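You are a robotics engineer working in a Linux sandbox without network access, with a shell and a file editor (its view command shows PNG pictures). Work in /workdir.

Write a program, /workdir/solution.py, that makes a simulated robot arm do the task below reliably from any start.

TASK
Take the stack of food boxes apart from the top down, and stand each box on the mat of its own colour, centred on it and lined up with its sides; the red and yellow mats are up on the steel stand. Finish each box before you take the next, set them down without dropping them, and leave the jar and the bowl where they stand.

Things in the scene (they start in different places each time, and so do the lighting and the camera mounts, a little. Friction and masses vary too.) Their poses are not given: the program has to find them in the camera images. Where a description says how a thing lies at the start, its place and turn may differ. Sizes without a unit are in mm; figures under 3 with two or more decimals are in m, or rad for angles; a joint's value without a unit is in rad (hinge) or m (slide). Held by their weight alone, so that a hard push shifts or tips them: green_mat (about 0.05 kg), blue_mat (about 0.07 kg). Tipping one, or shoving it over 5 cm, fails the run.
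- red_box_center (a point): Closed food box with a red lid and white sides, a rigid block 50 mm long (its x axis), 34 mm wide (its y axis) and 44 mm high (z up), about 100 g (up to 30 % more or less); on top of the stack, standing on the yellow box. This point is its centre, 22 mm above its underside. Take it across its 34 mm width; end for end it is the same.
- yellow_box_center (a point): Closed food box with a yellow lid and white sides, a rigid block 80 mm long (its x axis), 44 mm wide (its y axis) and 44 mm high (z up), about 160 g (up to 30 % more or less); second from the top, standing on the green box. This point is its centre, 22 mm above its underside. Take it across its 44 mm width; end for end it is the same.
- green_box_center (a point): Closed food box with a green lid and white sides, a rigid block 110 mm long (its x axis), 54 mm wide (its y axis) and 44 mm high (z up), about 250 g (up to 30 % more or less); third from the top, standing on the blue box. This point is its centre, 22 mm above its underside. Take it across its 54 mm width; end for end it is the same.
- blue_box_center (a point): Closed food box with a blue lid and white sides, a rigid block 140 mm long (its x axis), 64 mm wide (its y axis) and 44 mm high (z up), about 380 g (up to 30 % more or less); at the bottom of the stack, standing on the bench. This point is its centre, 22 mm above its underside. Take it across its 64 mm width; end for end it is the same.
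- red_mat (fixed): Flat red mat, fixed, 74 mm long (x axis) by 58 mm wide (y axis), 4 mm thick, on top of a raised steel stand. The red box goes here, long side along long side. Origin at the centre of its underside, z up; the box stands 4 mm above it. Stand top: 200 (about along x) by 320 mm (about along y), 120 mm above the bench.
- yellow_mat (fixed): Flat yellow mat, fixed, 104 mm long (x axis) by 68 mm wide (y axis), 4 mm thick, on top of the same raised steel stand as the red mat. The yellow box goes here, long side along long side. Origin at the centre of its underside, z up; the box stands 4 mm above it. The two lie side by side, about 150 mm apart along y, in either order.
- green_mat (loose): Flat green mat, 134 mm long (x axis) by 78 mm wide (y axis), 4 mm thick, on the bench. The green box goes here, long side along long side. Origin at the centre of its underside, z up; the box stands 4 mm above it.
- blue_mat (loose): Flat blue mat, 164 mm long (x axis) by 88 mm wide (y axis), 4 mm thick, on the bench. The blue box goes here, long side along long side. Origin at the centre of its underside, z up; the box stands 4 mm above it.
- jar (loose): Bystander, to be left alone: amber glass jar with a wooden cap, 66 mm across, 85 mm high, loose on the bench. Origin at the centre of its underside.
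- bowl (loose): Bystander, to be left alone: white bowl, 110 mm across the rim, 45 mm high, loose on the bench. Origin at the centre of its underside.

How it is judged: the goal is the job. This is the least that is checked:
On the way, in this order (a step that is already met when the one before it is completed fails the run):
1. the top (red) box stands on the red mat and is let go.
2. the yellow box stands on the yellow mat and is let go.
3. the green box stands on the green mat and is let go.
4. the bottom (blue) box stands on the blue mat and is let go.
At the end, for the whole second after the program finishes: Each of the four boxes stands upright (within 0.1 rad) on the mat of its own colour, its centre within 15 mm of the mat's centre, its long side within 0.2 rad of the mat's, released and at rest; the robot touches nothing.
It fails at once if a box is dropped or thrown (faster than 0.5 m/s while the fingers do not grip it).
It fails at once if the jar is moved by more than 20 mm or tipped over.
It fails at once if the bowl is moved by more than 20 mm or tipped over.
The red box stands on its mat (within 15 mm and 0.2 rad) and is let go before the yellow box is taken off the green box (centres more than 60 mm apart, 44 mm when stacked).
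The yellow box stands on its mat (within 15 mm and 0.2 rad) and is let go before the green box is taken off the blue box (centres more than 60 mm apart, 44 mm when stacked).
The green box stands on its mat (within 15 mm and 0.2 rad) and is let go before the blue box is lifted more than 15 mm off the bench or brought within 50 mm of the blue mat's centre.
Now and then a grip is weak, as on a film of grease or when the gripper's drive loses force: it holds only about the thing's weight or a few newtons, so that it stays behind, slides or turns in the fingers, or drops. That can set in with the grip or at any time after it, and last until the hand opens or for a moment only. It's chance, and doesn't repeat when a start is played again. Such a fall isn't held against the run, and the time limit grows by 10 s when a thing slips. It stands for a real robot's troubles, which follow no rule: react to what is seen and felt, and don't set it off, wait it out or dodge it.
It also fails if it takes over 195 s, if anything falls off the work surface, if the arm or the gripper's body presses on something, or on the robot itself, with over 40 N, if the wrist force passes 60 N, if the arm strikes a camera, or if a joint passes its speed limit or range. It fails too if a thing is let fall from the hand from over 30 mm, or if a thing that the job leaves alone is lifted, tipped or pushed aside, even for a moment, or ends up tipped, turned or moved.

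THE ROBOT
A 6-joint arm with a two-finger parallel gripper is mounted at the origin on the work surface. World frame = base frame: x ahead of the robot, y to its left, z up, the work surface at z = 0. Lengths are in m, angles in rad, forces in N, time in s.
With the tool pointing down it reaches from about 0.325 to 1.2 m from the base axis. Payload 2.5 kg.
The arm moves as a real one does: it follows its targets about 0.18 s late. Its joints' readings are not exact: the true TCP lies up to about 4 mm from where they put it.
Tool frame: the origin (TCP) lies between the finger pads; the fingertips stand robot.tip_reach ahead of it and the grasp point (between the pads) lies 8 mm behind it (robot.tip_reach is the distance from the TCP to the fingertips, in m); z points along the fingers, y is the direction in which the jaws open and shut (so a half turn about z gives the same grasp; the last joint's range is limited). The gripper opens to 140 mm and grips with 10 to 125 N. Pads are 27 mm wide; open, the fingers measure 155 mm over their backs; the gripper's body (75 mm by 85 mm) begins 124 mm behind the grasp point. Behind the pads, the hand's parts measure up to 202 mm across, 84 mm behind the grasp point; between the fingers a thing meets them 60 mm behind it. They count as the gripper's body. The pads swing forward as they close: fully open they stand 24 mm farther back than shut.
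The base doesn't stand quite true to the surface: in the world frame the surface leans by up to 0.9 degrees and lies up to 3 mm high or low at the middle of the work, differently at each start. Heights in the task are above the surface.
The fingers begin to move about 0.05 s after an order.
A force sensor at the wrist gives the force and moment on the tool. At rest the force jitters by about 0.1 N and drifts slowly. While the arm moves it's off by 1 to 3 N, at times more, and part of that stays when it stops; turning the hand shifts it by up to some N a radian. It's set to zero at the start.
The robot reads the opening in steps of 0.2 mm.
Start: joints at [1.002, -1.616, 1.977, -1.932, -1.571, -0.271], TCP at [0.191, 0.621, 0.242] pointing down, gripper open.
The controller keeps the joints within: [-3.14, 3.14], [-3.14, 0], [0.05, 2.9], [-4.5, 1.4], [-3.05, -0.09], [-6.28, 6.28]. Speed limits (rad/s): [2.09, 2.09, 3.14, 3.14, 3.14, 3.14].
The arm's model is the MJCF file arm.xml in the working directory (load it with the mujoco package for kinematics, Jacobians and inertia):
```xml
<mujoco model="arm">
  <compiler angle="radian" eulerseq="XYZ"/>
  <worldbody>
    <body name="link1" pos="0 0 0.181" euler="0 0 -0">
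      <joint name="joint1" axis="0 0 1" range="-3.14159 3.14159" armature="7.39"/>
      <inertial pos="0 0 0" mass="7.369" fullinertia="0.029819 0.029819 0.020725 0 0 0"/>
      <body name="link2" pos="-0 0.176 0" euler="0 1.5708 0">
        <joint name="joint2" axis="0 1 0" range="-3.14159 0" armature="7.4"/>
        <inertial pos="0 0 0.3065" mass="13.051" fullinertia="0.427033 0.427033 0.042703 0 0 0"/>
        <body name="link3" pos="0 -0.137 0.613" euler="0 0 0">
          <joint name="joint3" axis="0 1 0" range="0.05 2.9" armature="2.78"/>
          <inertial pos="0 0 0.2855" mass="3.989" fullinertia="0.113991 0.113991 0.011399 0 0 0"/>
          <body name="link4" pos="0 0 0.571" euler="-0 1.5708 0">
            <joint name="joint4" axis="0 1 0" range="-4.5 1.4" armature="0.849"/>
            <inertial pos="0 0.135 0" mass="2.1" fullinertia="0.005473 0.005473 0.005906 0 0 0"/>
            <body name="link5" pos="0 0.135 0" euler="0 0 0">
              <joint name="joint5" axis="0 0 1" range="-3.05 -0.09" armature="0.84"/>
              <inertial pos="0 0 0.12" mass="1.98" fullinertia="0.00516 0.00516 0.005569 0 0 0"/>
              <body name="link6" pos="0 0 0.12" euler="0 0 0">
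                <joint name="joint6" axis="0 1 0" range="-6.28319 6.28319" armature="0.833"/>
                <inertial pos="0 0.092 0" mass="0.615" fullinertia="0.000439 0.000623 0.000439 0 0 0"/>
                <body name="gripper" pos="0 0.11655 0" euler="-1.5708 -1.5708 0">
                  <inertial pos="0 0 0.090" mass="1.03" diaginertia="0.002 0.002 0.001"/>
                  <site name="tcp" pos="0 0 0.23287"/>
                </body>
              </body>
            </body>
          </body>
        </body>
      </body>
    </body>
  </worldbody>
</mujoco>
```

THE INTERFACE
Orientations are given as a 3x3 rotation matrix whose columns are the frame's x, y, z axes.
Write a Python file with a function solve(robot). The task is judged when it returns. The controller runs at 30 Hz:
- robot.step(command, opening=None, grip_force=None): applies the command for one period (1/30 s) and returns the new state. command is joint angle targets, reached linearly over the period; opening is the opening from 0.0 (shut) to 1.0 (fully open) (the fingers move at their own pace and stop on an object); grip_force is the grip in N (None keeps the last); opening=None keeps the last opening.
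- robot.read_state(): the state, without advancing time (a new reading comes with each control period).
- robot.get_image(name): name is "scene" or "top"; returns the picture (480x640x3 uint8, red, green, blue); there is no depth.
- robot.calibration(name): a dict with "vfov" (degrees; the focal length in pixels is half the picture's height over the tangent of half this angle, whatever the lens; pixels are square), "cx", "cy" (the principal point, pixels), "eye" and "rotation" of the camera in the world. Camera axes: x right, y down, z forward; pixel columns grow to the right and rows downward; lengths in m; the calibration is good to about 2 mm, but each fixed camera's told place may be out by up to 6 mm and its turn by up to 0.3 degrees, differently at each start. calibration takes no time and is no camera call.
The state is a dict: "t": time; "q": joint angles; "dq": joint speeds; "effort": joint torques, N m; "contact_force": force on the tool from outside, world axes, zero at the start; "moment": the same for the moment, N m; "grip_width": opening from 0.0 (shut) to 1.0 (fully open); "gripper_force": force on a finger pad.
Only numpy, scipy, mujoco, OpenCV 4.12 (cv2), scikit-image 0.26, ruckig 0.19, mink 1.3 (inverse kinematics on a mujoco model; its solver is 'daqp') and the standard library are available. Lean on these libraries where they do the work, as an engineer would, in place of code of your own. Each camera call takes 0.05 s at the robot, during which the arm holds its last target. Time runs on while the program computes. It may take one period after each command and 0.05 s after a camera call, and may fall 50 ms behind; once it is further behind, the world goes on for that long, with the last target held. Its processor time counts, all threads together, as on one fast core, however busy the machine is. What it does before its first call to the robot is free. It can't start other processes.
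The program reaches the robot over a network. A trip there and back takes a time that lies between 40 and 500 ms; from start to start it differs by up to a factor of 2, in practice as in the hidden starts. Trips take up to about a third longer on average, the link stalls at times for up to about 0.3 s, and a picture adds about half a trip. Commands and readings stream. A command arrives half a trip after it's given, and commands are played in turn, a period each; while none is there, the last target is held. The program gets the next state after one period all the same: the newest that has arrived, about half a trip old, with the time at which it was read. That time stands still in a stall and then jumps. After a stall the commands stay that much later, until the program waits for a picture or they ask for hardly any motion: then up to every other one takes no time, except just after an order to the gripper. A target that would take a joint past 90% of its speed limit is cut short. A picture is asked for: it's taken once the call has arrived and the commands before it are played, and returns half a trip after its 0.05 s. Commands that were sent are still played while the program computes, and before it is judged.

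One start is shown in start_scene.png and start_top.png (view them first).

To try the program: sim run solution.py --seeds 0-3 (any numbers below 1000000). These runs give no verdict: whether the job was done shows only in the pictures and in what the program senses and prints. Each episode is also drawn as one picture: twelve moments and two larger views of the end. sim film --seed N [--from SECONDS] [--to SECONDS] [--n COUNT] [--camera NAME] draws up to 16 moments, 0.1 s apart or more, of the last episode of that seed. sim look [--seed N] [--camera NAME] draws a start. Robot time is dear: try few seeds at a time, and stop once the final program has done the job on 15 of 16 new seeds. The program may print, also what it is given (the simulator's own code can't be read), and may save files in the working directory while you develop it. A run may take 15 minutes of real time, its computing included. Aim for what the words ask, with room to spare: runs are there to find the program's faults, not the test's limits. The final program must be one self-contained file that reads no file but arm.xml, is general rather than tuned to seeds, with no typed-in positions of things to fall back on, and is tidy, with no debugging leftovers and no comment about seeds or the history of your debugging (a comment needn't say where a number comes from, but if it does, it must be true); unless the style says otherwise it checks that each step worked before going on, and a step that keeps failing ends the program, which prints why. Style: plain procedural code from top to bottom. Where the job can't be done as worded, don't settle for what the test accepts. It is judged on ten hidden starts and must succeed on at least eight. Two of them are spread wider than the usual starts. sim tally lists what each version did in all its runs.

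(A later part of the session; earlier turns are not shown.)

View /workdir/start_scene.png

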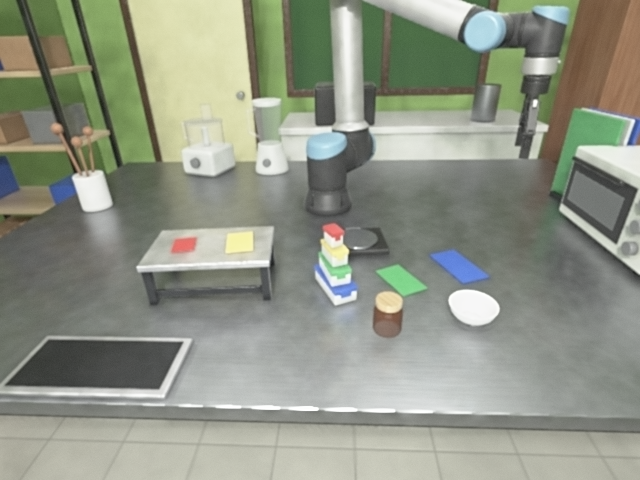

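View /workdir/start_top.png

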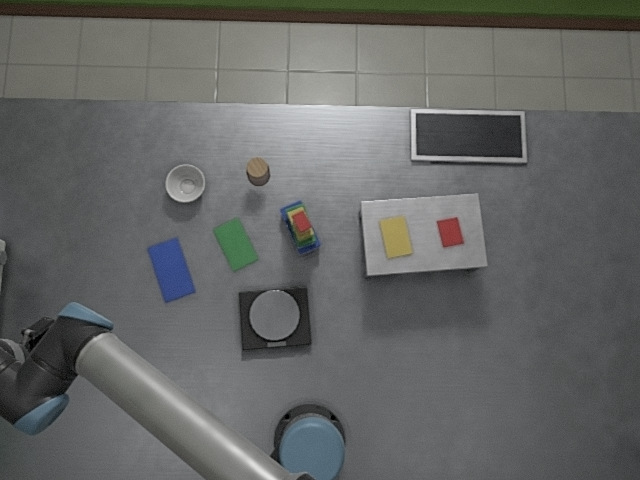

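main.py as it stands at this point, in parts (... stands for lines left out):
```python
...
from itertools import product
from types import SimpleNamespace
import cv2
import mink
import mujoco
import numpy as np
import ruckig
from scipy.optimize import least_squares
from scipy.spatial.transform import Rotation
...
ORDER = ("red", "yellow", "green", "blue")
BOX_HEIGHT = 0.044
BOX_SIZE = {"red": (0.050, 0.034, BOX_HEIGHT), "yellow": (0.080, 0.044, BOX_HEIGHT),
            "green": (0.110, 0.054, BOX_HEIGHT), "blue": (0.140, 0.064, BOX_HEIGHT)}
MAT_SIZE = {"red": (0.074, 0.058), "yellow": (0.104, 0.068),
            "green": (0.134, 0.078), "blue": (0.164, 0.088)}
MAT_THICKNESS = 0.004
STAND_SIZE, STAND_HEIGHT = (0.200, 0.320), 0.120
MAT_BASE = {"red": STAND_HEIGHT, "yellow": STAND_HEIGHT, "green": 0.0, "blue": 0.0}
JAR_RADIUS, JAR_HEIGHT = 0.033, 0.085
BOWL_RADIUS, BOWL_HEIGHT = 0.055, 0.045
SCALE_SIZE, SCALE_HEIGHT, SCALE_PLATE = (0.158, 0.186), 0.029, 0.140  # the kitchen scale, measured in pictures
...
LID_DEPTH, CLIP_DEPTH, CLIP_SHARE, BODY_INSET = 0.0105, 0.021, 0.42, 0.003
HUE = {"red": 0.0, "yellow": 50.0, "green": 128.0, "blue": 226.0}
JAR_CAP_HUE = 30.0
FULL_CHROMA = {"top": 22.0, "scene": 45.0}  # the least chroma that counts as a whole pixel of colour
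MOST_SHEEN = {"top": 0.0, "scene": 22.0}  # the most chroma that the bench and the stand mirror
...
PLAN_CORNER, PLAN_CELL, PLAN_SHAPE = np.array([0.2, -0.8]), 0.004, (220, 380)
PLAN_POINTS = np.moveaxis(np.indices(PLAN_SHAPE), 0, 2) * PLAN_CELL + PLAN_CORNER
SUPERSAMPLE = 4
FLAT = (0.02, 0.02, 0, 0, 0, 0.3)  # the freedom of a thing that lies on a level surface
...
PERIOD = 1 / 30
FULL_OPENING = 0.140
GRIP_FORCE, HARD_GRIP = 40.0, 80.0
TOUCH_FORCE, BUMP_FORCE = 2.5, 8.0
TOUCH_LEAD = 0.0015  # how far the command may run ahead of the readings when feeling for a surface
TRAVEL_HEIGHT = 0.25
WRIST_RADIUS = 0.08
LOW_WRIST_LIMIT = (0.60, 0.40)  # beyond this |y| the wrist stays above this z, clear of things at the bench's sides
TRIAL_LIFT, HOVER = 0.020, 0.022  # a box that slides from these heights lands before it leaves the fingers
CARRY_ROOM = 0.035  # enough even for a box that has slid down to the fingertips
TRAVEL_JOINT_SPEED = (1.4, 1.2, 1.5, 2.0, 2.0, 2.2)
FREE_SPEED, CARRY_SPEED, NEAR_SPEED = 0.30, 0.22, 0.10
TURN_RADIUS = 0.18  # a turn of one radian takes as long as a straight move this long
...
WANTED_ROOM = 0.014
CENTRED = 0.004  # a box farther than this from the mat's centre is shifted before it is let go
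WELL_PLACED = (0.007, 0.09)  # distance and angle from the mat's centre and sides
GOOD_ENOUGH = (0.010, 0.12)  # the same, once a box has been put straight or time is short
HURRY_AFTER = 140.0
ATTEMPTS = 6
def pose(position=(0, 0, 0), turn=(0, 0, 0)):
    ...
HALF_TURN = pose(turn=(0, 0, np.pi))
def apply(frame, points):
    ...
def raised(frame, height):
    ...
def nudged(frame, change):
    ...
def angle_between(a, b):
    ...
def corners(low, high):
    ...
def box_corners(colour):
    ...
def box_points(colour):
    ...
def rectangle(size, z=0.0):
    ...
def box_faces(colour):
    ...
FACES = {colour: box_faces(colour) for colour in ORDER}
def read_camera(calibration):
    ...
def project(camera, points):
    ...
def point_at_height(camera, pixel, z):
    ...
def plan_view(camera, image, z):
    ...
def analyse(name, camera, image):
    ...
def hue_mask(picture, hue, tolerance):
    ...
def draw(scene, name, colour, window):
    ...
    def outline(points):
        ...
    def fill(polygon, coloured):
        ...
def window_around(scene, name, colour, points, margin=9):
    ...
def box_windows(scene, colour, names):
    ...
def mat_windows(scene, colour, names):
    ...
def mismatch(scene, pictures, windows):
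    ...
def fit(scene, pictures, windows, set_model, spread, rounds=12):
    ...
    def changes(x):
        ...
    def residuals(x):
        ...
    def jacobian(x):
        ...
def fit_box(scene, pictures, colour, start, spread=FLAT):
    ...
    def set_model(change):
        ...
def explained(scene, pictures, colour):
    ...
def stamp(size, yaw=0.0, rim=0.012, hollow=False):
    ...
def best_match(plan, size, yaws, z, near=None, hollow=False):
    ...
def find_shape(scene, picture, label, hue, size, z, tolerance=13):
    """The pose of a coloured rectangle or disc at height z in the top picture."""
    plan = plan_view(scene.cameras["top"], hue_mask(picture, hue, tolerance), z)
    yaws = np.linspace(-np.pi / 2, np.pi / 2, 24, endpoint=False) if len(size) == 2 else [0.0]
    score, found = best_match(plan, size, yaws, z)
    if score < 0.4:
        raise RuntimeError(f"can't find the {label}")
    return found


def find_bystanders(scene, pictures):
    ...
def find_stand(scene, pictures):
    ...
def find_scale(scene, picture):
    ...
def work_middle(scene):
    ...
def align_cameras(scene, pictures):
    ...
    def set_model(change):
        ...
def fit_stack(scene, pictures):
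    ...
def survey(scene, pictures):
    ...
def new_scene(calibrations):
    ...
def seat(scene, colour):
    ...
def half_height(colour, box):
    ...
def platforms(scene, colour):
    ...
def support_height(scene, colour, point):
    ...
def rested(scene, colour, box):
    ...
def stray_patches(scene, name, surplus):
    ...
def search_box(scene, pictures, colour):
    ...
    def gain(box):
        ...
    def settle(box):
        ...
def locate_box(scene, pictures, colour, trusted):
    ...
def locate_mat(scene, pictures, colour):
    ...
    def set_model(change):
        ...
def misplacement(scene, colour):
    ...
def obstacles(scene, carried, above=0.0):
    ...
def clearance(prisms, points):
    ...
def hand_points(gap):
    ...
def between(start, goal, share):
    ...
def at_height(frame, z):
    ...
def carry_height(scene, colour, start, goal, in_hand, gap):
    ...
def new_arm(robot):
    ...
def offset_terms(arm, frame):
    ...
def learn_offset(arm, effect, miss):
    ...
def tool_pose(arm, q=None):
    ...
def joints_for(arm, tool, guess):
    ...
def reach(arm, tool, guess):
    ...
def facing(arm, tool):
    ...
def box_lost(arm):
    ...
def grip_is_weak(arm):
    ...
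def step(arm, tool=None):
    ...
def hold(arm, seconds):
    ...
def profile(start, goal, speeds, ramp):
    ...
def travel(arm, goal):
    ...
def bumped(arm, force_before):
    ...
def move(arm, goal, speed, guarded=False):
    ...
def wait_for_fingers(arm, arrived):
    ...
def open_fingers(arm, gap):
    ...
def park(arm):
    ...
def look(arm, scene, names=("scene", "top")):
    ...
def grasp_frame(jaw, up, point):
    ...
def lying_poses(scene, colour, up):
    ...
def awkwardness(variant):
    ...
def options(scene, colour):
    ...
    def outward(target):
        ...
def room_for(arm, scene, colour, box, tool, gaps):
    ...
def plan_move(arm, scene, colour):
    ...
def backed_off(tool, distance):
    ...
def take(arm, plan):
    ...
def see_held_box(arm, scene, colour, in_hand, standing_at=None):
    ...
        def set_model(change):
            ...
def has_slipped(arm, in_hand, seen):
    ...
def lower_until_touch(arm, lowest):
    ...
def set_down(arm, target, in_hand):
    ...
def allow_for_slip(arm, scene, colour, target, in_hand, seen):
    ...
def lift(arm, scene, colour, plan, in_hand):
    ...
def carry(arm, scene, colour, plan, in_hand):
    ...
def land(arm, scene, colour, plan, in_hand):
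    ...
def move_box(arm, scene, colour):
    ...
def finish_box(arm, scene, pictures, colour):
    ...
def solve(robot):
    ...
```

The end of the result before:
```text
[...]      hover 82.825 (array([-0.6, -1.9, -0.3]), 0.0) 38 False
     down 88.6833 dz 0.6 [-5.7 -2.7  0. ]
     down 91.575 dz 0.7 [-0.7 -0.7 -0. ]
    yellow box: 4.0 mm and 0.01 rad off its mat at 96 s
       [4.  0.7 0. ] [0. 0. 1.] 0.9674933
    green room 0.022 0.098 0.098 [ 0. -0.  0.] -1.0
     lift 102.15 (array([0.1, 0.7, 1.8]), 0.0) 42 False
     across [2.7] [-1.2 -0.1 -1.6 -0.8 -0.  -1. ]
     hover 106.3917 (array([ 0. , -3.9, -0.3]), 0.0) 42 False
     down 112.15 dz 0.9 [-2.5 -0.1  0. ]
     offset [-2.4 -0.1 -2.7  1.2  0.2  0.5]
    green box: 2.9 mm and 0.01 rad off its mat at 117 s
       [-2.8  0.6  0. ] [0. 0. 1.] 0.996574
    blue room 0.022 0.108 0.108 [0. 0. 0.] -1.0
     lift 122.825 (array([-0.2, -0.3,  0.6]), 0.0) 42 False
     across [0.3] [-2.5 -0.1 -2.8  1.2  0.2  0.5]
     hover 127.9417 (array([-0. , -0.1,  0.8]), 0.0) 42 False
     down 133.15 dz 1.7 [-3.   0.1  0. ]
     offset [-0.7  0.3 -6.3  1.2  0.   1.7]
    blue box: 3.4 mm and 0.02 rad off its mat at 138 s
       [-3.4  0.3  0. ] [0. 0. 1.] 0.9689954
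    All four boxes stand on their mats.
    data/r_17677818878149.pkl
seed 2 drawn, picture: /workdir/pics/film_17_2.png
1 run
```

```bash
cd /workdir; sed -i 's/if score < 0.4:/if score < 0.3:/' main.py; grep -v '# DEV$' main.py > solution.py; awk 'length>120{print FILENAME": "FNR}' solution.py; wc -l solution.py; sed -n '1,70p;395,640p' solution.py
```

```bash
cd /workdir; sleep 1; sed -n '640,1000p' solution.py
```

```text
1119 solution.py
"""Unstack four food boxes and stand each on the mat of its own colour.

Poses are 4x4 matrices in the bench frame (z = 0 on the bench). Things are found by
drawing a model of them and fitting it to the colours that the two cameras see.
"""
from itertools import product
from types import SimpleNamespace

import cv2
import mink
import mujoco
import numpy as np
import ruckig
from scipy.optimize import least_squares
from scipy.spatial.transform import Rotation

cv2.setNumThreads(1)

# ---------------------------------------------------------------- the things

ORDER = ("red", "yellow", "green", "blue")
BOX_HEIGHT = 0.044
BOX_SIZE = {"red": (0.050, 0.034, BOX_HEIGHT), "yellow": (0.080, 0.044, BOX_HEIGHT),
            "green": (0.110, 0.054, BOX_HEIGHT), "blue": (0.140, 0.064, BOX_HEIGHT)}
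MAT_SIZE = {"red": (0.074, 0.058), "yellow": (0.104, 0.068),
            "green": (0.134, 0.078), "blue": (0.164, 0.088)}
MAT_THICKNESS = 0.004
STAND_SIZE, STAND_HEIGHT = (0.200, 0.320), 0.120
MAT_BASE = {"red": STAND_HEIGHT, "yellow": STAND_HEIGHT, "green": 0.0, "blue": 0.0}
JAR_RADIUS, JAR_HEIGHT = 0.033, 0.085
BOWL_RADIUS, BOWL_HEIGHT = 0.055, 0.045
SCALE_SIZE, SCALE_HEIGHT, SCALE_PLATE = (0.158, 0.186), 0.029, 0.140  # the kitchen scale, measured in pictures

# How the things look: the coloured parts of a box, and hues in degrees.
LID_DEPTH, CLIP_DEPTH, CLIP_SHARE, BODY_INSET = 0.0105, 0.021, 0.42, 0.003
HUE = {"red": 0.0, "yellow": 50.0, "green": 128.0, "blue": 226.0}
JAR_CAP_HUE = 30.0
FULL_CHROMA = {"top": 22.0, "scene": 45.0}  # the least chroma that counts as a whole pixel of colour
MOST_SHEEN = {"top": 0.0, "scene": 22.0}  # the most chroma that the bench and the stand mirror

# The plan view that is searched: its corner, its cell size and its shape.
PLAN_CORNER, PLAN_CELL, PLAN_SHAPE = np.array([0.2, -0.8]), 0.004, (220, 380)
PLAN_POINTS = np.moveaxis(np.indices(PLAN_SHAPE), 0, 2) * PLAN_CELL + PLAN_CORNER
SUPERSAMPLE = 4
FLAT = (0.02, 0.02, 0, 0, 0, 0.3)  # the freedom of a thing that lies on a level surface

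# ---------------------------------------------------------------- the robot

PERIOD = 1 / 30
FULL_OPENING = 0.140
GRIP_FORCE, HARD_GRIP = 40.0, 80.0
TOUCH_FORCE, BUMP_FORCE = 2.5, 8.0
TOUCH_LEAD = 0.0015  # how far the command may run ahead of the readings when feeling for a surface
TRAVEL_HEIGHT = 0.25
WRIST_RADIUS = 0.08
LOW_WRIST_LIMIT = (0.60, 0.40)  # beyond this |y| the wrist stays above this z, clear of things at the bench's sides
TRIAL_LIFT, HOVER = 0.020, 0.022  # a box that slides from these heights lands before it leaves the fingers
CARRY_ROOM = 0.035  # enough even for a box that has slid down to the fingertips
TRAVEL_JOINT_SPEED = (1.4, 1.2, 1.5, 2.0, 2.0, 2.2)
FREE_SPEED, CARRY_SPEED, NEAR_SPEED = 0.30, 0.22, 0.10
TURN_RADIUS = 0.18  # a turn of one radian takes as long as a straight move this long

# ---------------------------------------------------------------- the job

WANTED_ROOM = 0.014
CENTRED = 0.004  # a box farther than this from the mat's centre is shifted before it is let go
WELL_PLACED = (0.007, 0.09)  # distance and angle from the mat's centre and sides
GOOD_ENOUGH = (0.010, 0.12)  # the same, once a box has been put straight or time is short
HURRY_AFTER = 140.0
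ATTEMPTS = 6


def align_cameras(scene, pictures):
    """Fit the mats, the top box, the bench's lean and the cameras' errors to both pictures at once."""
    told = {name: camera.frame for name, camera in scene.cameras.items()}
    mats, top_box = dict(scene.mats), scene.boxes["red"]
    middle = work_middle(scene)

    def set_model(change):
        bench, top, side, box, *moves = change.reshape(-1, 6)
        scene.bench = nudged(pose(middle), bench) @ pose(-middle)
        for name, error in (("top", top), ("scene", side)):
            scene.cameras[name].frame = np.linalg.inv(scene.bench) @ nudged(told[name], error)
        scene.boxes["red"] = nudged(top_box, box)
        for colour, move in zip(ORDER, moves):
            scene.mats[colour] = nudged(mats[colour], move)

    bench, camera = (0, 0, 0.002, 0.008, 0.008, 0), (0.003,) * 3 + (0.0025,) * 3
    windows = box_windows(scene, "red", pictures)
    for colour in ORDER:
        windows += mat_windows(scene, colour, pictures)
    fit(scene, pictures, windows, set_model, bench + camera * 2 + FLAT * 5, rounds=8)


def fit_stack(scene, pictures):
    """Refine the poses of the stacked boxes, from the top down."""
    for colour in ORDER:
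        fit_box(scene, pictures, colour, scene.boxes[colour])


def survey(scene, pictures):
    """Build the model of the scene from one picture of each camera."""
    top = pictures["top"]
    scene.first_top = top.grey
    find_bystanders(scene, pictures)
    for colour in ORDER:
        found = find_shape(scene, top, f"{colour} mat", HUE[colour], MAT_SIZE[colour], MAT_BASE[colour] + MAT_THICKNESS)
        scene.mats[colour] = raised(found, -MAT_THICKNESS)
    lid = find_shape(scene, top, "red box", HUE["red"], BOX_SIZE["red"][:2], 4 * BOX_HEIGHT)
    for level, colour in enumerate(ORDER):
        scene.boxes[colour] = raised(lid, -(level + 0.5) * BOX_HEIGHT)
    fit_stack(scene, {"top": top})
    align_cameras(scene, pictures)
    fit_stack(scene, pictures)
    find_bystanders(scene, pictures)
    find_stand(scene, pictures)
    find_scale(scene, top)


def new_scene(calibrations):
    return SimpleNamespace(cameras={name: read_camera(told) for name, told in calibrations.items()},
                           bench=np.eye(4), mats={}, boxes={}, fingers=[], unhidden={},
                           jar=None, bowl=None, stand=None, scale=None, first_top=None)


# ---------------------------------------------------------------- finding a box again

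def seat(scene, colour):
    """The pose of a box that stands squarely on its mat."""
    return raised(scene.mats[colour], MAT_THICKNESS + BOX_HEIGHT / 2)


def half_height(colour, box):
    return np.abs(box[2, :3]) @ BOX_SIZE[colour] / 2


def platforms(scene, colour):
    """The raised level surfaces other than a box's own lid: a frame on each, and its size."""
    tops = [(scene.stand, STAND_SIZE)] + ([] if scene.scale is None else [(scene.scale, SCALE_SIZE)])
    return tops + [(raised(box, BOX_HEIGHT / 2), BOX_SIZE[other][:2])
                   for other, box in scene.boxes.items() if other != colour]


def support_height(scene, colour, point):
    """The height of whatever a box would rest on at this place."""
    mats = [(raised(mat, MAT_THICKNESS), MAT_SIZE[other]) for other, mat in scene.mats.items()]
    return max([0.0] + [top[2, 3] for top, size in platforms(scene, colour) + mats
                        if np.all(np.abs((point - top[:3, 3]) @ top[:3, :2]) < np.array(size) / 2)])


def rested(scene, colour, box):
    return at_height(box, support_height(scene, colour, box[:3, 3]) + half_height(colour, box))


def stray_patches(scene, name, surplus):
    """The centres of the two largest patches over the bench where a picture and the model differ."""
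    _, _, stats, centres = cv2.connectedComponentsWithStats(np.uint8(cv2.blur(np.abs(surplus), (3, 3)) > 0.4))
    patches = []
    for area, centre in zip(stats[1:, cv2.CC_STAT_AREA], centres[1:]):
        cell = (point_at_height(scene.cameras[name], centre, 0.1)[:2] - PLAN_CORNER) / PLAN_CELL
        if area >= 8 and np.all((cell > 0) & (cell < PLAN_SHAPE)):
            patches.append((area, tuple(centre)))
    return [np.array(centre) for _, centre in sorted(patches, reverse=True)[:2]]


def search_box(scene, pictures, colour):
    """Look for a box anywhere and lying on any face, and leave the best fit in the model."""
    del scene.boxes[colour]
    bare = {name: mismatch(scene, pictures, [(name, colour, (0, 0, 640, 480))]).reshape(480, 640)
            for name in pictures}

    # A box that lies on its lid shows little colour, but it changes the top picture.
    changed = cv2.blur(np.abs(pictures["top"].grey - scene.first_top), (3, 3)) > 10

    def gain(box):
        scene.boxes[colour] = box
        column, row = np.clip(project(scene.cameras["top"], apply(box, box_points(colour))), 0, (639, 479)).T
        cue = 15 * changed[row.astype(int), column.astype(int)].mean()
        windows = box_windows(scene, colour, pictures)
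        before = sum(np.sum(bare[name][top:top + height, left:left + width] ** 2)
                     for name, _, (left, top, width, height) in windows)
        return cue + before - np.sum(mismatch(scene, pictures, windows) ** 2)

    def settle(box):
        fit_box(scene, pictures, colour, box)
        fit_box(scene, pictures, colour, rested(scene, colour, scene.boxes[colour]))
        return scene.boxes[colour]

    rays = [(scene.cameras[name], pixel) for name in pictures for pixel in stray_patches(scene, name, bare[name])]
    levels = [0.0] + [top[2, 3] for top, _ in platforms(scene, colour)]
    fits = []
    for roll, pitch, turns in ((0, 0, 8), (np.pi, 0, 8), (np.pi / 2, 0, 16), (0, np.pi / 2, 16)):
        guesses = []
        for yaw in np.arange(turns) * np.pi / 8:
            lying = pose(turn=(0, 0, yaw)) @ pose(turn=(roll, pitch, 0))
            lid = lying[:3, 2] * (BOX_HEIGHT - LID_DEPTH) / 2
            guesses.append(rested(scene, colour, pose(scene.mats[colour][:3, 3]) @ lying))
            for (camera, pixel), level in product(rays, levels):
                centre = point_at_height(camera, pixel, level + half_height(colour, lying) + lid[2]) - lid
                if abs(support_height(scene, colour, centre) - level) < 0.006:
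                    guesses.append(rested(scene, colour, pose(centre) @ lying))
        fits += [settle(guess) for guess in sorted(guesses, key=gain)[-4:]]
    level = max(fits, key=gain)
    fit_box(scene, pictures, colour, level, (0.02, 0.02, 0.02, 0.3, 0.3, 0.3))
    leaning = scene.boxes[colour]
    scene.boxes[colour] = leaning if gain(leaning) > 1.08 * gain(level) + 3 else level


def locate_box(scene, pictures, colour, trusted):
    """Update a box's pose from new pictures: near where it should be if that is trusted, else anywhere."""
    if trusted:
        fit_box(scene, pictures, colour, rested(scene, colour, scene.boxes[colour]))
        if explained(scene, pictures, colour) > 0.7:
            return
    search_box(scene, pictures, colour)
    if explained(scene, pictures, colour) < 0.5:
        raise RuntimeError(f"can't find the {colour} box")


def locate_mat(scene, pictures, colour):
    """Follow a loose mat that may have been shifted."""
    start = scene.mats[colour]

    def set_model(change):
        scene.mats[colour] = nudged(start, change)

    if MAT_BASE[colour] == 0:
        fit(scene, pictures, mat_windows(scene, colour, pictures), set_model, FLAT)


def misplacement(scene, colour):
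    """How far a box is from standing squarely on its mat: a distance and an angle."""
    box, goal = scene.boxes[colour], seat(scene, colour)
    angle = min(angle_between(box, goal), angle_between(box, goal @ HALF_TURN))
    return np.array([np.linalg.norm((box - goal)[:3, 3]), angle])


# ---------------------------------------------------------------- room to move

def obstacles(scene, carried, above=0.0):
    """The things higher than a height, as upright prisms: frame at the top, half sizes, rounding."""
    prisms = [(top, np.array(size) / 2, 0.0) for top, size in platforms(scene, carried)]
    prisms += [(scene.jar, np.zeros(2), JAR_RADIUS), (scene.bowl, np.zeros(2), BOWL_RADIUS)]
    return [prism for prism in prisms if prism[0][2, 3] > above]


def clearance(prisms, points):
    """The least distance from the points to the prisms; negative inside one."""
    least = np.inf
    for frame, half, rounding in prisms:
        local = apply(np.linalg.inv(frame), points)
        beyond = np.abs(local[:, :2]) - half
        aside = np.linalg.norm(np.maximum(beyond, 0), axis=1) + np.minimum(beyond.max(axis=1), 0) - rounding
        gaps = np.c_[aside, local[:, 2]]
        least = min(least, np.min(np.linalg.norm(np.maximum(gaps, 0), axis=1) + np.minimum(gaps.max(axis=1), 0)))
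    return least


def hand_points(gap):
    """Points on the hand's outside in the tool frame, with the pads this far apart."""
    pad, knuckle = gap / 2 + 0.008, max(gap / 2 + 0.032, 0.064)
    behind = np.append(np.arange(-0.008, 0.16, 0.008), np.arange(0.16, 0.36, 0.03))
    levels = (-0.008, 0.030, 0.075, 0.125, 0.16)
    across = np.interp(behind, levels, (pad, pad + 0.002, knuckle, knuckle, 0.045))
    along = np.interp(behind, levels, (0.014, 0.014, 0.020, 0.038, 0.045))
    return np.array([(i * x, j * y, -z) for x, y, z in zip(along, across, behind)
                     for i, j in product((-1, 0, 1), repeat=2) if i or j])


def between(start, goal, share):
    """The pose a share of the way along the straight move from start to goal."""
    turn = Rotation.from_matrix(goal[:3, :3] @ start[:3, :3].T).as_rotvec()
    return nudged(start, share * np.append(goal[:3, 3] - start[:3, 3], turn))


def at_height(frame, z):
    return raised(frame, z - frame[2, 3])


def carry_height(scene, colour, start, goal, in_hand, gap):
    """The lowest tool height at which the hand and its box pass everything with room to spare."""
    points = np.vstack([hand_points(gap), apply(in_hand, box_points(colour))])
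    path = np.vstack([apply(at_height(between(start, goal, share), 0.0), points) for share in np.linspace(0, 1, 30)])
    prisms = obstacles(scene, colour)
    height = max(start[2, 3], goal[2, 3] + CARRY_ROOM, CARRY_ROOM + MAT_THICKNESS - path[:, 2].min())
    while clearance(prisms, path + (0, 0, height)) < CARRY_ROOM:
        height += 0.005
    return height


# ---------------------------------------------------------------- moving the arm

def new_arm(robot):
    configuration = mink.Configuration(mujoco.MjModel.from_xml_path("arm.xml"))
    task = mink.FrameTask("tcp", "site", position_cost=1.0, orientation_cost=0.3)
    state = robot.read_state()
    q = np.array(state["q"])
    return SimpleNamespace(robot=robot, configuration=configuration, task=task, state=state,
                           q=q, parked=q + (0.25, 0, 0, 0, 0, 0), gap=FULL_OPENING, grip=GRIP_FORCE,
                           held=None, bench=np.eye(4), middle=np.zeros(2),
                           offset=np.zeros(6), offset_covariance=np.diag([0.005, 0.008, 0.008] * 2) ** 2)


def offset_terms(arm, frame):
    """The arm and the cameras disagree a little: by this matrix times arm.offset, at the frame's place."""
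    return np.kron(np.eye(3, 2), np.append(1.0, frame[:2, 3] - arm.middle))


def learn_offset(arm, effect, miss):
    """A Kalman update of arm.offset from a miss that equals effect times the offset's error."""
    covariance = arm.offset_covariance + np.diag([0.001, 0, 0] * 2) ** 2
    gain = covariance @ effect.T @ np.linalg.inv(effect @ covariance @ effect.T + np.eye(len(miss)) * 0.002 ** 2)
    arm.offset = arm.offset + gain @ miss
    arm.offset_covariance = (np.eye(6) - gain @ effect) @ covariance
```

```text

def tool_pose(arm, q=None):
    """The tool's pose in the bench frame, by default as last commanded."""
    arm.configuration.update(arm.q if q is None else np.array(q))
    tool = np.linalg.inv(arm.bench) @ arm.configuration.get_transform_frame_to_world("tcp", "site").as_matrix()
    nearly = pose(-offset_terms(arm, tool) @ arm.offset) @ tool
    return pose(-offset_terms(arm, nearly) @ arm.offset) @ tool


def joints_for(arm, tool, guess):
    """Joint angles near the guess that put the tool at a pose, or None."""
    arm.configuration.update(guess)
    arm.task.set_target(mink.SE3.from_matrix(arm.bench @ pose(offset_terms(arm, tool) @ arm.offset) @ tool))
    for _ in range(60):
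        if np.linalg.norm(arm.task.compute_error(arm.configuration)) < 2e-5:
            return arm.configuration.q.copy()
        change = mink.solve_ik(arm.configuration, [arm.task], 1.0, "daqp", damping=1e-6)
        arm.configuration.integrate_inplace(change / max(1.0, np.abs(change).max() / 0.3), 1.0)
    return None


def reach(arm, tool, guess):
    q = joints_for(arm, tool, guess)
    if q is None:
        raise RuntimeError(f"can't reach {np.round(tool[:3, 3], 3)}")
    return q


def facing(arm, tool):
    """The parked posture, swung round to face a tool pose."""
    parked = tool_pose(arm, arm.parked)
    swing = np.arctan2(tool[1, 3], tool[0, 3]) - np.arctan2(parked[1, 3], parked[0, 3])
    return arm.parked + (swing, 0, 0, 0, 0, 0)


def box_lost(arm):
    return arm.held is not None and arm.state["grip_width"] * FULL_OPENING < arm.held.width - 0.006


def grip_is_weak(arm):
    return arm.state["gripper_force"] < 0.8 * GRIP_FORCE


def step(arm, tool=None):
    """Command one period, at a new tool pose if one is given, and watch the grip on a held box."""
    if tool is not None:
        arm.q = reach(arm, tool, arm.q)
    arm.state = arm.robot.step(arm.q, opening=arm.gap / FULL_OPENING, grip_force=arm.grip)
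    if arm.held is not None:
        # The pad force is steady unless the box moves between the pads.
        arm.held.disturbed |= abs(arm.state["gripper_force"] - arm.held.force) > 3.0
        if arm.held.under_way and grip_is_weak(arm):
            arm.grip = HARD_GRIP


def hold(arm, seconds):
    for _ in range(round(seconds / PERIOD)):
        step(arm)


def profile(start, goal, speeds, ramp):
    """A smooth rest-to-rest move, one position per period; ramp is about the time to reach full speed."""
    request = ruckig.InputParameter(len(start))
    request.current_position, request.target_position = list(start), list(goal)
    request.max_velocity = list(speeds)
    request.max_acceleration = [speed / ramp for speed in speeds]
    request.max_jerk = [np.pi * speed / ramp ** 2 for speed in speeds]
    request.synchronization = ruckig.Synchronization.Phase
    trajectory = ruckig.Trajectory(len(start))
    ruckig.Ruckig(len(start)).calculate(request, trajectory)
    times = np.arange(PERIOD, trajectory.duration + PERIOD, PERIOD)
    return [np.array(trajectory.at_time(min(t, trajectory.duration))[0]) for t in times]


def travel(arm, goal):
    """Move the empty hand high above the things, to the given joint angles."""
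    for arm.q in profile(arm.q, goal, TRAVEL_JOINT_SPEED, 0.4):
        step(arm)


def bumped(arm, force_before):
    """If the tool presses down on something, ease off and return True."""
    if arm.state["contact_force"][2] - force_before < BUMP_FORCE:
        return False
    move(arm, raised(tool_pose(arm, arm.state["q"]), 0.002), FREE_SPEED)
    return True


def move(arm, goal, speed, guarded=False):
    """Move the tool in a straight line; returns False if it stopped because the box was lost.

    A guarded move waits for the arm to arrive, and also stops if the tool bumps into something.
    """
    start, force_before = tool_pose(arm), arm.state["contact_force"][2]
    length = max(np.linalg.norm(goal[:3, 3] - start[:3, 3]), TURN_RADIUS * angle_between(start, goal), 1e-6)
    shares = [0.0] + [done[0] / length for done in profile([0.0], [length], [speed], 0.3)]
    for before, share in zip(shares, shares[1:]):
        step(arm, between(start, goal, share))
        if guarded and bumped(arm, force_before):
            return False
        if box_lost(arm):
            for braking in np.cumsum(np.linspace(0.9, 0.1, 6)) * (share - before):
                step(arm, between(start, goal, min(1.0, share + braking)))
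            return False
    for _ in range(90 if guarded else 0):
        step(arm)
        if bumped(arm, force_before) or box_lost(arm):
            return False
        if np.abs(arm.state["q"] - arm.q).max() < 0.001 and np.abs(arm.state["dq"]).max() < 0.012:
            break
    return True


def wait_for_fingers(arm, arrived):
    """Hold until the fingers rest at a gap that the test accepts; returns that gap, or None."""
    gaps, times = [], []
    for _ in range(120):
        step(arm)
        gaps.append(arm.state["grip_width"] * FULL_OPENING)
        times.append(arm.state["t"])
        recent = np.array(gaps)[np.array(times) >= times[-1] - 0.12]
        if len(recent) > 2 and np.ptp(recent) < 0.0005 and arrived(gaps[-1]):
            return gaps[-1]
    return None


def open_fingers(arm, gap):
    arm.held, arm.gap = None, gap
    if wait_for_fingers(arm, lambda now: abs(now - gap) < 0.003) is None:
        raise RuntimeError("the fingers don't open")


def park(arm):
    """Rise and swing the arm out of the cameras' way."""
    tool = tool_pose(arm)
    move(arm, at_height(tool, max(TRAVEL_HEIGHT, tool[2, 3])), FREE_SPEED)
    travel(arm, arm.parked)


def look(arm, scene, names=("scene", "top")):
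    return {name: analyse(name, scene.cameras[name], arm.robot.get_image(name)) for name in names}


# ---------------------------------------------------------------- choosing a grasp

def grasp_frame(jaw, up, point):
    """The tool's pose in a box's frame, closing along jaw and reaching in from the direction up."""
    frame = pose(point)
    frame[:3, :3] = np.column_stack([np.cross(up, jaw), jaw, -up])
    return frame


def lying_poses(scene, colour, up):
    """The poses in which a box lies on its mat with one of its own axes up."""
    lying = pose(turn=Rotation.align_vectors([(0, 0, 1)], [up])[0].as_rotvec())
    centre = raised(scene.mats[colour], MAT_THICKNESS + half_height(colour, lying))
    turns = 2 if up[2] > 0 else 4
    return [centre @ pose(turn=(0, 0, 2 * np.pi * i / turns)) @ lying for i in range(turns)]


def awkwardness(variant):
    jaw, shift, rise, lean, flip = variant
    return 5 * jaw[0] + 4 * abs(shift) + 50 * rise + 2.5 * abs(lean) + flip


def options(scene, colour):
    """Ways to take a box, the plainest first: the grasp in the box's frame and the pose to put it in."""
    box = scene.boxes[colour]
    x, y, z = np.eye(3)
    up = max((x, -x, y, -y, z, -z), key=lambda axis: box[2, :3] @ axis)
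    if up[2] > 0:
        targets = sorted(lying_poses(scene, colour, z), key=lambda target: angle_between(target, box))
        variants = product((y, x), (0, 0.15, -0.15), (0, 0.007), (0, 0.3, -0.3, 0.6, -0.6), (0, 1))
        for jaw, shift, rise, lean, flip in sorted(variants, key=awkwardness):
            along = np.cross(jaw, z)
            point = shift * along * BOX_SIZE[colour] + (rise + 0.01 * abs(lean)) * z
            yield grasp_frame(jaw, np.cos(lean) * z + np.sin(lean) * along, point), targets[flip]
        return

    # A box that has toppled is rolled a quarter turn about the jaws, the hand leaning one way and then the other.
    def outward(target):
        return -target[:2, 2] @ target[:2, 3]

    for new_up, share in product((y, -y, x, -x) if up[2] < 0 else (z,), (0.5, 0.35, 0.65)):
        lean = np.cos(share * np.pi / 2) * up + np.sin(share * np.pi / 2) * new_up
        for target in sorted(lying_poses(scene, colour, new_up), key=outward):
            yield grasp_frame(np.cross(up, new_up), lean, 0.010 * up + 0.006 * new_up), target
    # Where there is no room for that, it is first moved to its mat as it lies.
    for jaw in (axis for axis in (y, z, x) if axis @ up == 0):
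        for target in sorted(lying_poses(scene, colour, up), key=outward):
            yield grasp_frame(jaw, up, 0.004 * up), target


def room_for(arm, scene, colour, box, tool, gaps):
    """The hand's clearance at a pose for each finger gap, or None if the arm can't work there."""
    q = joints_for(arm, tool, facing(arm, tool))
    if q is None:
        return None
    model, data = arm.configuration.model, arm.configuration.data
    first, second, third = (data.body(name).xpos for name in ("link4", "link5", "link6"))
    wrist = np.array([first, (first + second) / 2, second, (second + third) / 2, third])
    within_range = np.all((q > model.jnt_range[:, 0] + 0.15) & (q < model.jnt_range[:, 1] - 0.15))
    astray = np.any((np.abs(wrist[:, 1]) > LOW_WRIST_LIMIT[0]) & (wrist[:, 2] < LOW_WRIST_LIMIT[1]))
    if not within_range or astray or np.hypot(*third[:2]) < 0.30:
        return None
    floor = box[2, 3] - half_height(colour, box)
    prisms = obstacles(scene, colour, floor + 0.01)
    wrist_room = clearance(prisms, wrist) - WRIST_RADIUS
    hands = [apply(tool, hand_points(gap)) for gap in gaps]
    # Heights are known better than places, so the fingertips may come nearer to the floor.
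    return np.array([min(wrist_room, clearance(prisms, hand), 2 * (hand[:, 2].min() - floor)) for hand in hands])


def plan_move(arm, scene, colour):
    """The plainest way to take a box and put it down with room for the hand, or else the roomiest."""
    box = scene.boxes[colour]
    margins = np.array([0.022, 0.018, 0.015, 0.012, 0.009, 0.006])
    best = None
    for grasp, target in options(scene, colour):
        width = np.abs(grasp[:3, 1]) @ BOX_SIZE[colour]
        if width > FULL_OPENING - 0.02:
            continue
        natural = tool_pose(arm, facing(arm, box @ grasp))
        grasp = min((grasp, grasp @ HALF_TURN), key=lambda frame: angle_between(box @ frame, natural))
        gaps = np.minimum(width + 2 * margins, FULL_OPENING)
        at_pick = room_for(arm, scene, colour, box, box @ grasp, gaps)
        at_place = room_for(arm, scene, colour, target, target @ grasp, gaps)
        if at_pick is None or at_place is None:
            continue
        # The fingers need room on the inside too: less of it on letting go, as they are centred then.
        at_pick, at_place = np.minimum(at_pick, (gaps - width) / 2), np.minimum(at_place, (gaps - width) / 2 + 0.008)
        plan = SimpleNamespace(pick=box @ grasp, target=target, width=width, gap=gaps[at_pick.argmax()],
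                               release_gap=gaps[at_place.argmax()],
                               room=min(at_pick.max(), at_place.max()),
                               upright=min(box[2, 2], target[2, 2]) > 0.99)
        if plan.room >= WANTED_ROOM:
            return plan
        if best is None or plan.room > best.room + 0.003:
            best = plan
    if best is None or best.room < 0.002:
        raise RuntimeError(f"no room for the hand to move the {colour} box")
    return best


# ---------------------------------------------------------------- handling a box

def backed_off(tool, distance):
    return tool @ pose((0, 0, -distance))


def take(arm, plan):
    """Come down over the box and close the fingers; returns whether they hold its width."""
    arm.gap, arm.grip = plan.gap, GRIP_FORCE
    near = backed_off(plan.pick, 0.055)
    above = at_height(near, max(TRAVEL_HEIGHT, near[2, 3]))
    travel(arm, reach(arm, above, facing(arm, above)))
    move(arm, near, FREE_SPEED)
    hold(arm, 0.3)
    if not move(arm, plan.pick, NEAR_SPEED, guarded=True):
        return False
    arm.gap = 0.0
    gap = wait_for_fingers(arm, lambda now: now < plan.gap - 0.004)
    if gap is None or abs(gap - plan.width) > 0.005:
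        return False
    arm.held = SimpleNamespace(width=gap, force=arm.state["gripper_force"], disturbed=False, under_way=False)
    return True


def see_held_box(arm, scene, colour, in_hand, standing_at=None):
    """Where the scene camera sees the held box, in the tool's frame, or None if it isn't seen.

    It may have slid or turned in the fingers, unless it is known to stand at a height.
    """
    hold(arm, 0.35)
    pictures = look(arm, scene, ("scene",))
    tool = tool_pose(arm)
    axes, expected = tool[:3, :3], tool @ in_hand
    inner, outer = arm.held.width / 2, arm.held.width / 2 + 0.008
    pads = [apply(tool, corners((-0.0135, side * inner, -0.07), (0.0135, side * outer, 0.009))) for side in (-1, 1)]
    # Each try is a starting pose and the spread of: the box along, across and down the hand,
    # its turn about the jaws, and the fingers along the hand.
    if standing_at is None:
        tries = [(raised(expected, -slide), (0.002, 0.005, 0.02, 0, 0.005)) for slide in (0, 0.012, 0.024)]
        tries += [(nudged(raised(expected, -0.008), np.append((0, 0, 0), turn * axes[:, 1])),
                   (0.002, 0.005, 0.02, 0.3, 0.005)) for turn in (-0.35, 0.35)]
    else:
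        tries = [(at_height(expected, standing_at), (0.01, 0.01, 0, 0, 0.005))]
    region = np.vstack([apply(start, box_corners(colour)) for start, _ in tries])
    windows = [window_around(scene, "scene", colour, region)]
    fits = []
    for start, spread in tries:
        def set_model(change):
            shift = axes @ (*change[:2], 0) * (1, 1, 0) - (0, 0, change[2])
            scene.boxes[colour] = nudged(start, np.append(shift, change[3] * axes[:, 1]))
            scene.fingers = [(pad + axes @ (change[4], change[1], 0), side * axes[:, 1])
                             for pad, side in zip(pads, (-1, 1))]

        cost = fit(scene, pictures, windows, set_model, spread, rounds=8)
        if spread[3]:
            # A turn has to fit clearly better, and much better if no slip was felt.
            cost = cost * 1.1 + 2 if arm.held.disturbed else cost * 1.6 + 8
        fits.append((cost, scene.boxes[colour], scene.fingers))
    _, scene.boxes[colour], scene.fingers = min(fits, key=lambda entry: entry[0])
    seen = explained(scene, pictures, colour) > 0.55
    scene.fingers = []
    step(arm)
    return np.linalg.inv(tool) @ scene.boxes[colour] if seen else None


def has_slipped(arm, in_hand, seen):
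    if seen is None:
        return False
    sunk = (tool_pose(arm) @ (in_hand - seen))[2, 3]
    return sunk > (0.008 if arm.held.disturbed else 0.014) or angle_between(in_hand, seen) > 0.1


def lower_until_touch(arm, lowest):
    """Lower the resting tool until the box meets something, at most to a height; returns whether it did."""
    tool = tool_pose(arm)
    forces = [arm.state["contact_force"][2]]
    for _ in range(900):
        height = tool_pose(arm, arm.state["q"])[2, 3]
        if box_lost(arm) or height < lowest + 0.0005:
            break
        if forces[-1] - np.median(forces) > TOUCH_FORCE:
            move(arm, at_height(tool, height + 0.0001), NEAR_SPEED)
            return True
        tool = at_height(tool, max(tool[2, 3] - 0.006 * PERIOD, min(tool[2, 3], height - TOUCH_LEAD), lowest))
        step(arm, tool)
        forces.append(arm.state["contact_force"][2])
    return False


def set_down(arm, target, in_hand):
    """Line the held box up over a pose and lower it by touch; returns whether the touch was felt."""
    tool = target @ np.linalg.inv(in_hand)
    above = at_height(tool, max(tool_pose(arm)[2, 3], tool[2, 3] + 0.004))
    return move(arm, above, NEAR_SPEED, guarded=True) and lower_until_touch(arm, tool[2, 3] - 0.007)


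def allow_for_slip(arm, scene, colour, target, in_hand, seen):
    """The hold to assume in setting a box down, given how it was taken and how it is seen now."""
    held = in_hand.copy()
    if has_slipped(arm, in_hand, seen):
        # The hand leans to level a box that has turned, if there is room for that.
        room = room_for(arm, scene, colour, target, target @ np.linalg.inv(seen), [arm.held.width])
        if room is not None and room[0] > 0.005:
            return seen
        held[:3, 3] = seen[:3, 3]
    elif seen is not None:
        held[1, 3] = seen[1, 3]
    return held


def lift(arm, scene, colour, plan, in_hand):
    """Raise the box a little and check the hold; if it is poor, put the box back and return False."""
    source = scene.boxes[colour]
    tool = raised(tool_pose(arm), TRIAL_LIFT)
    if grip_is_weak(arm) or not move(arm, tool, NEAR_SPEED):
        return False
    seen = see_held_box(arm, scene, colour, in_hand)
```

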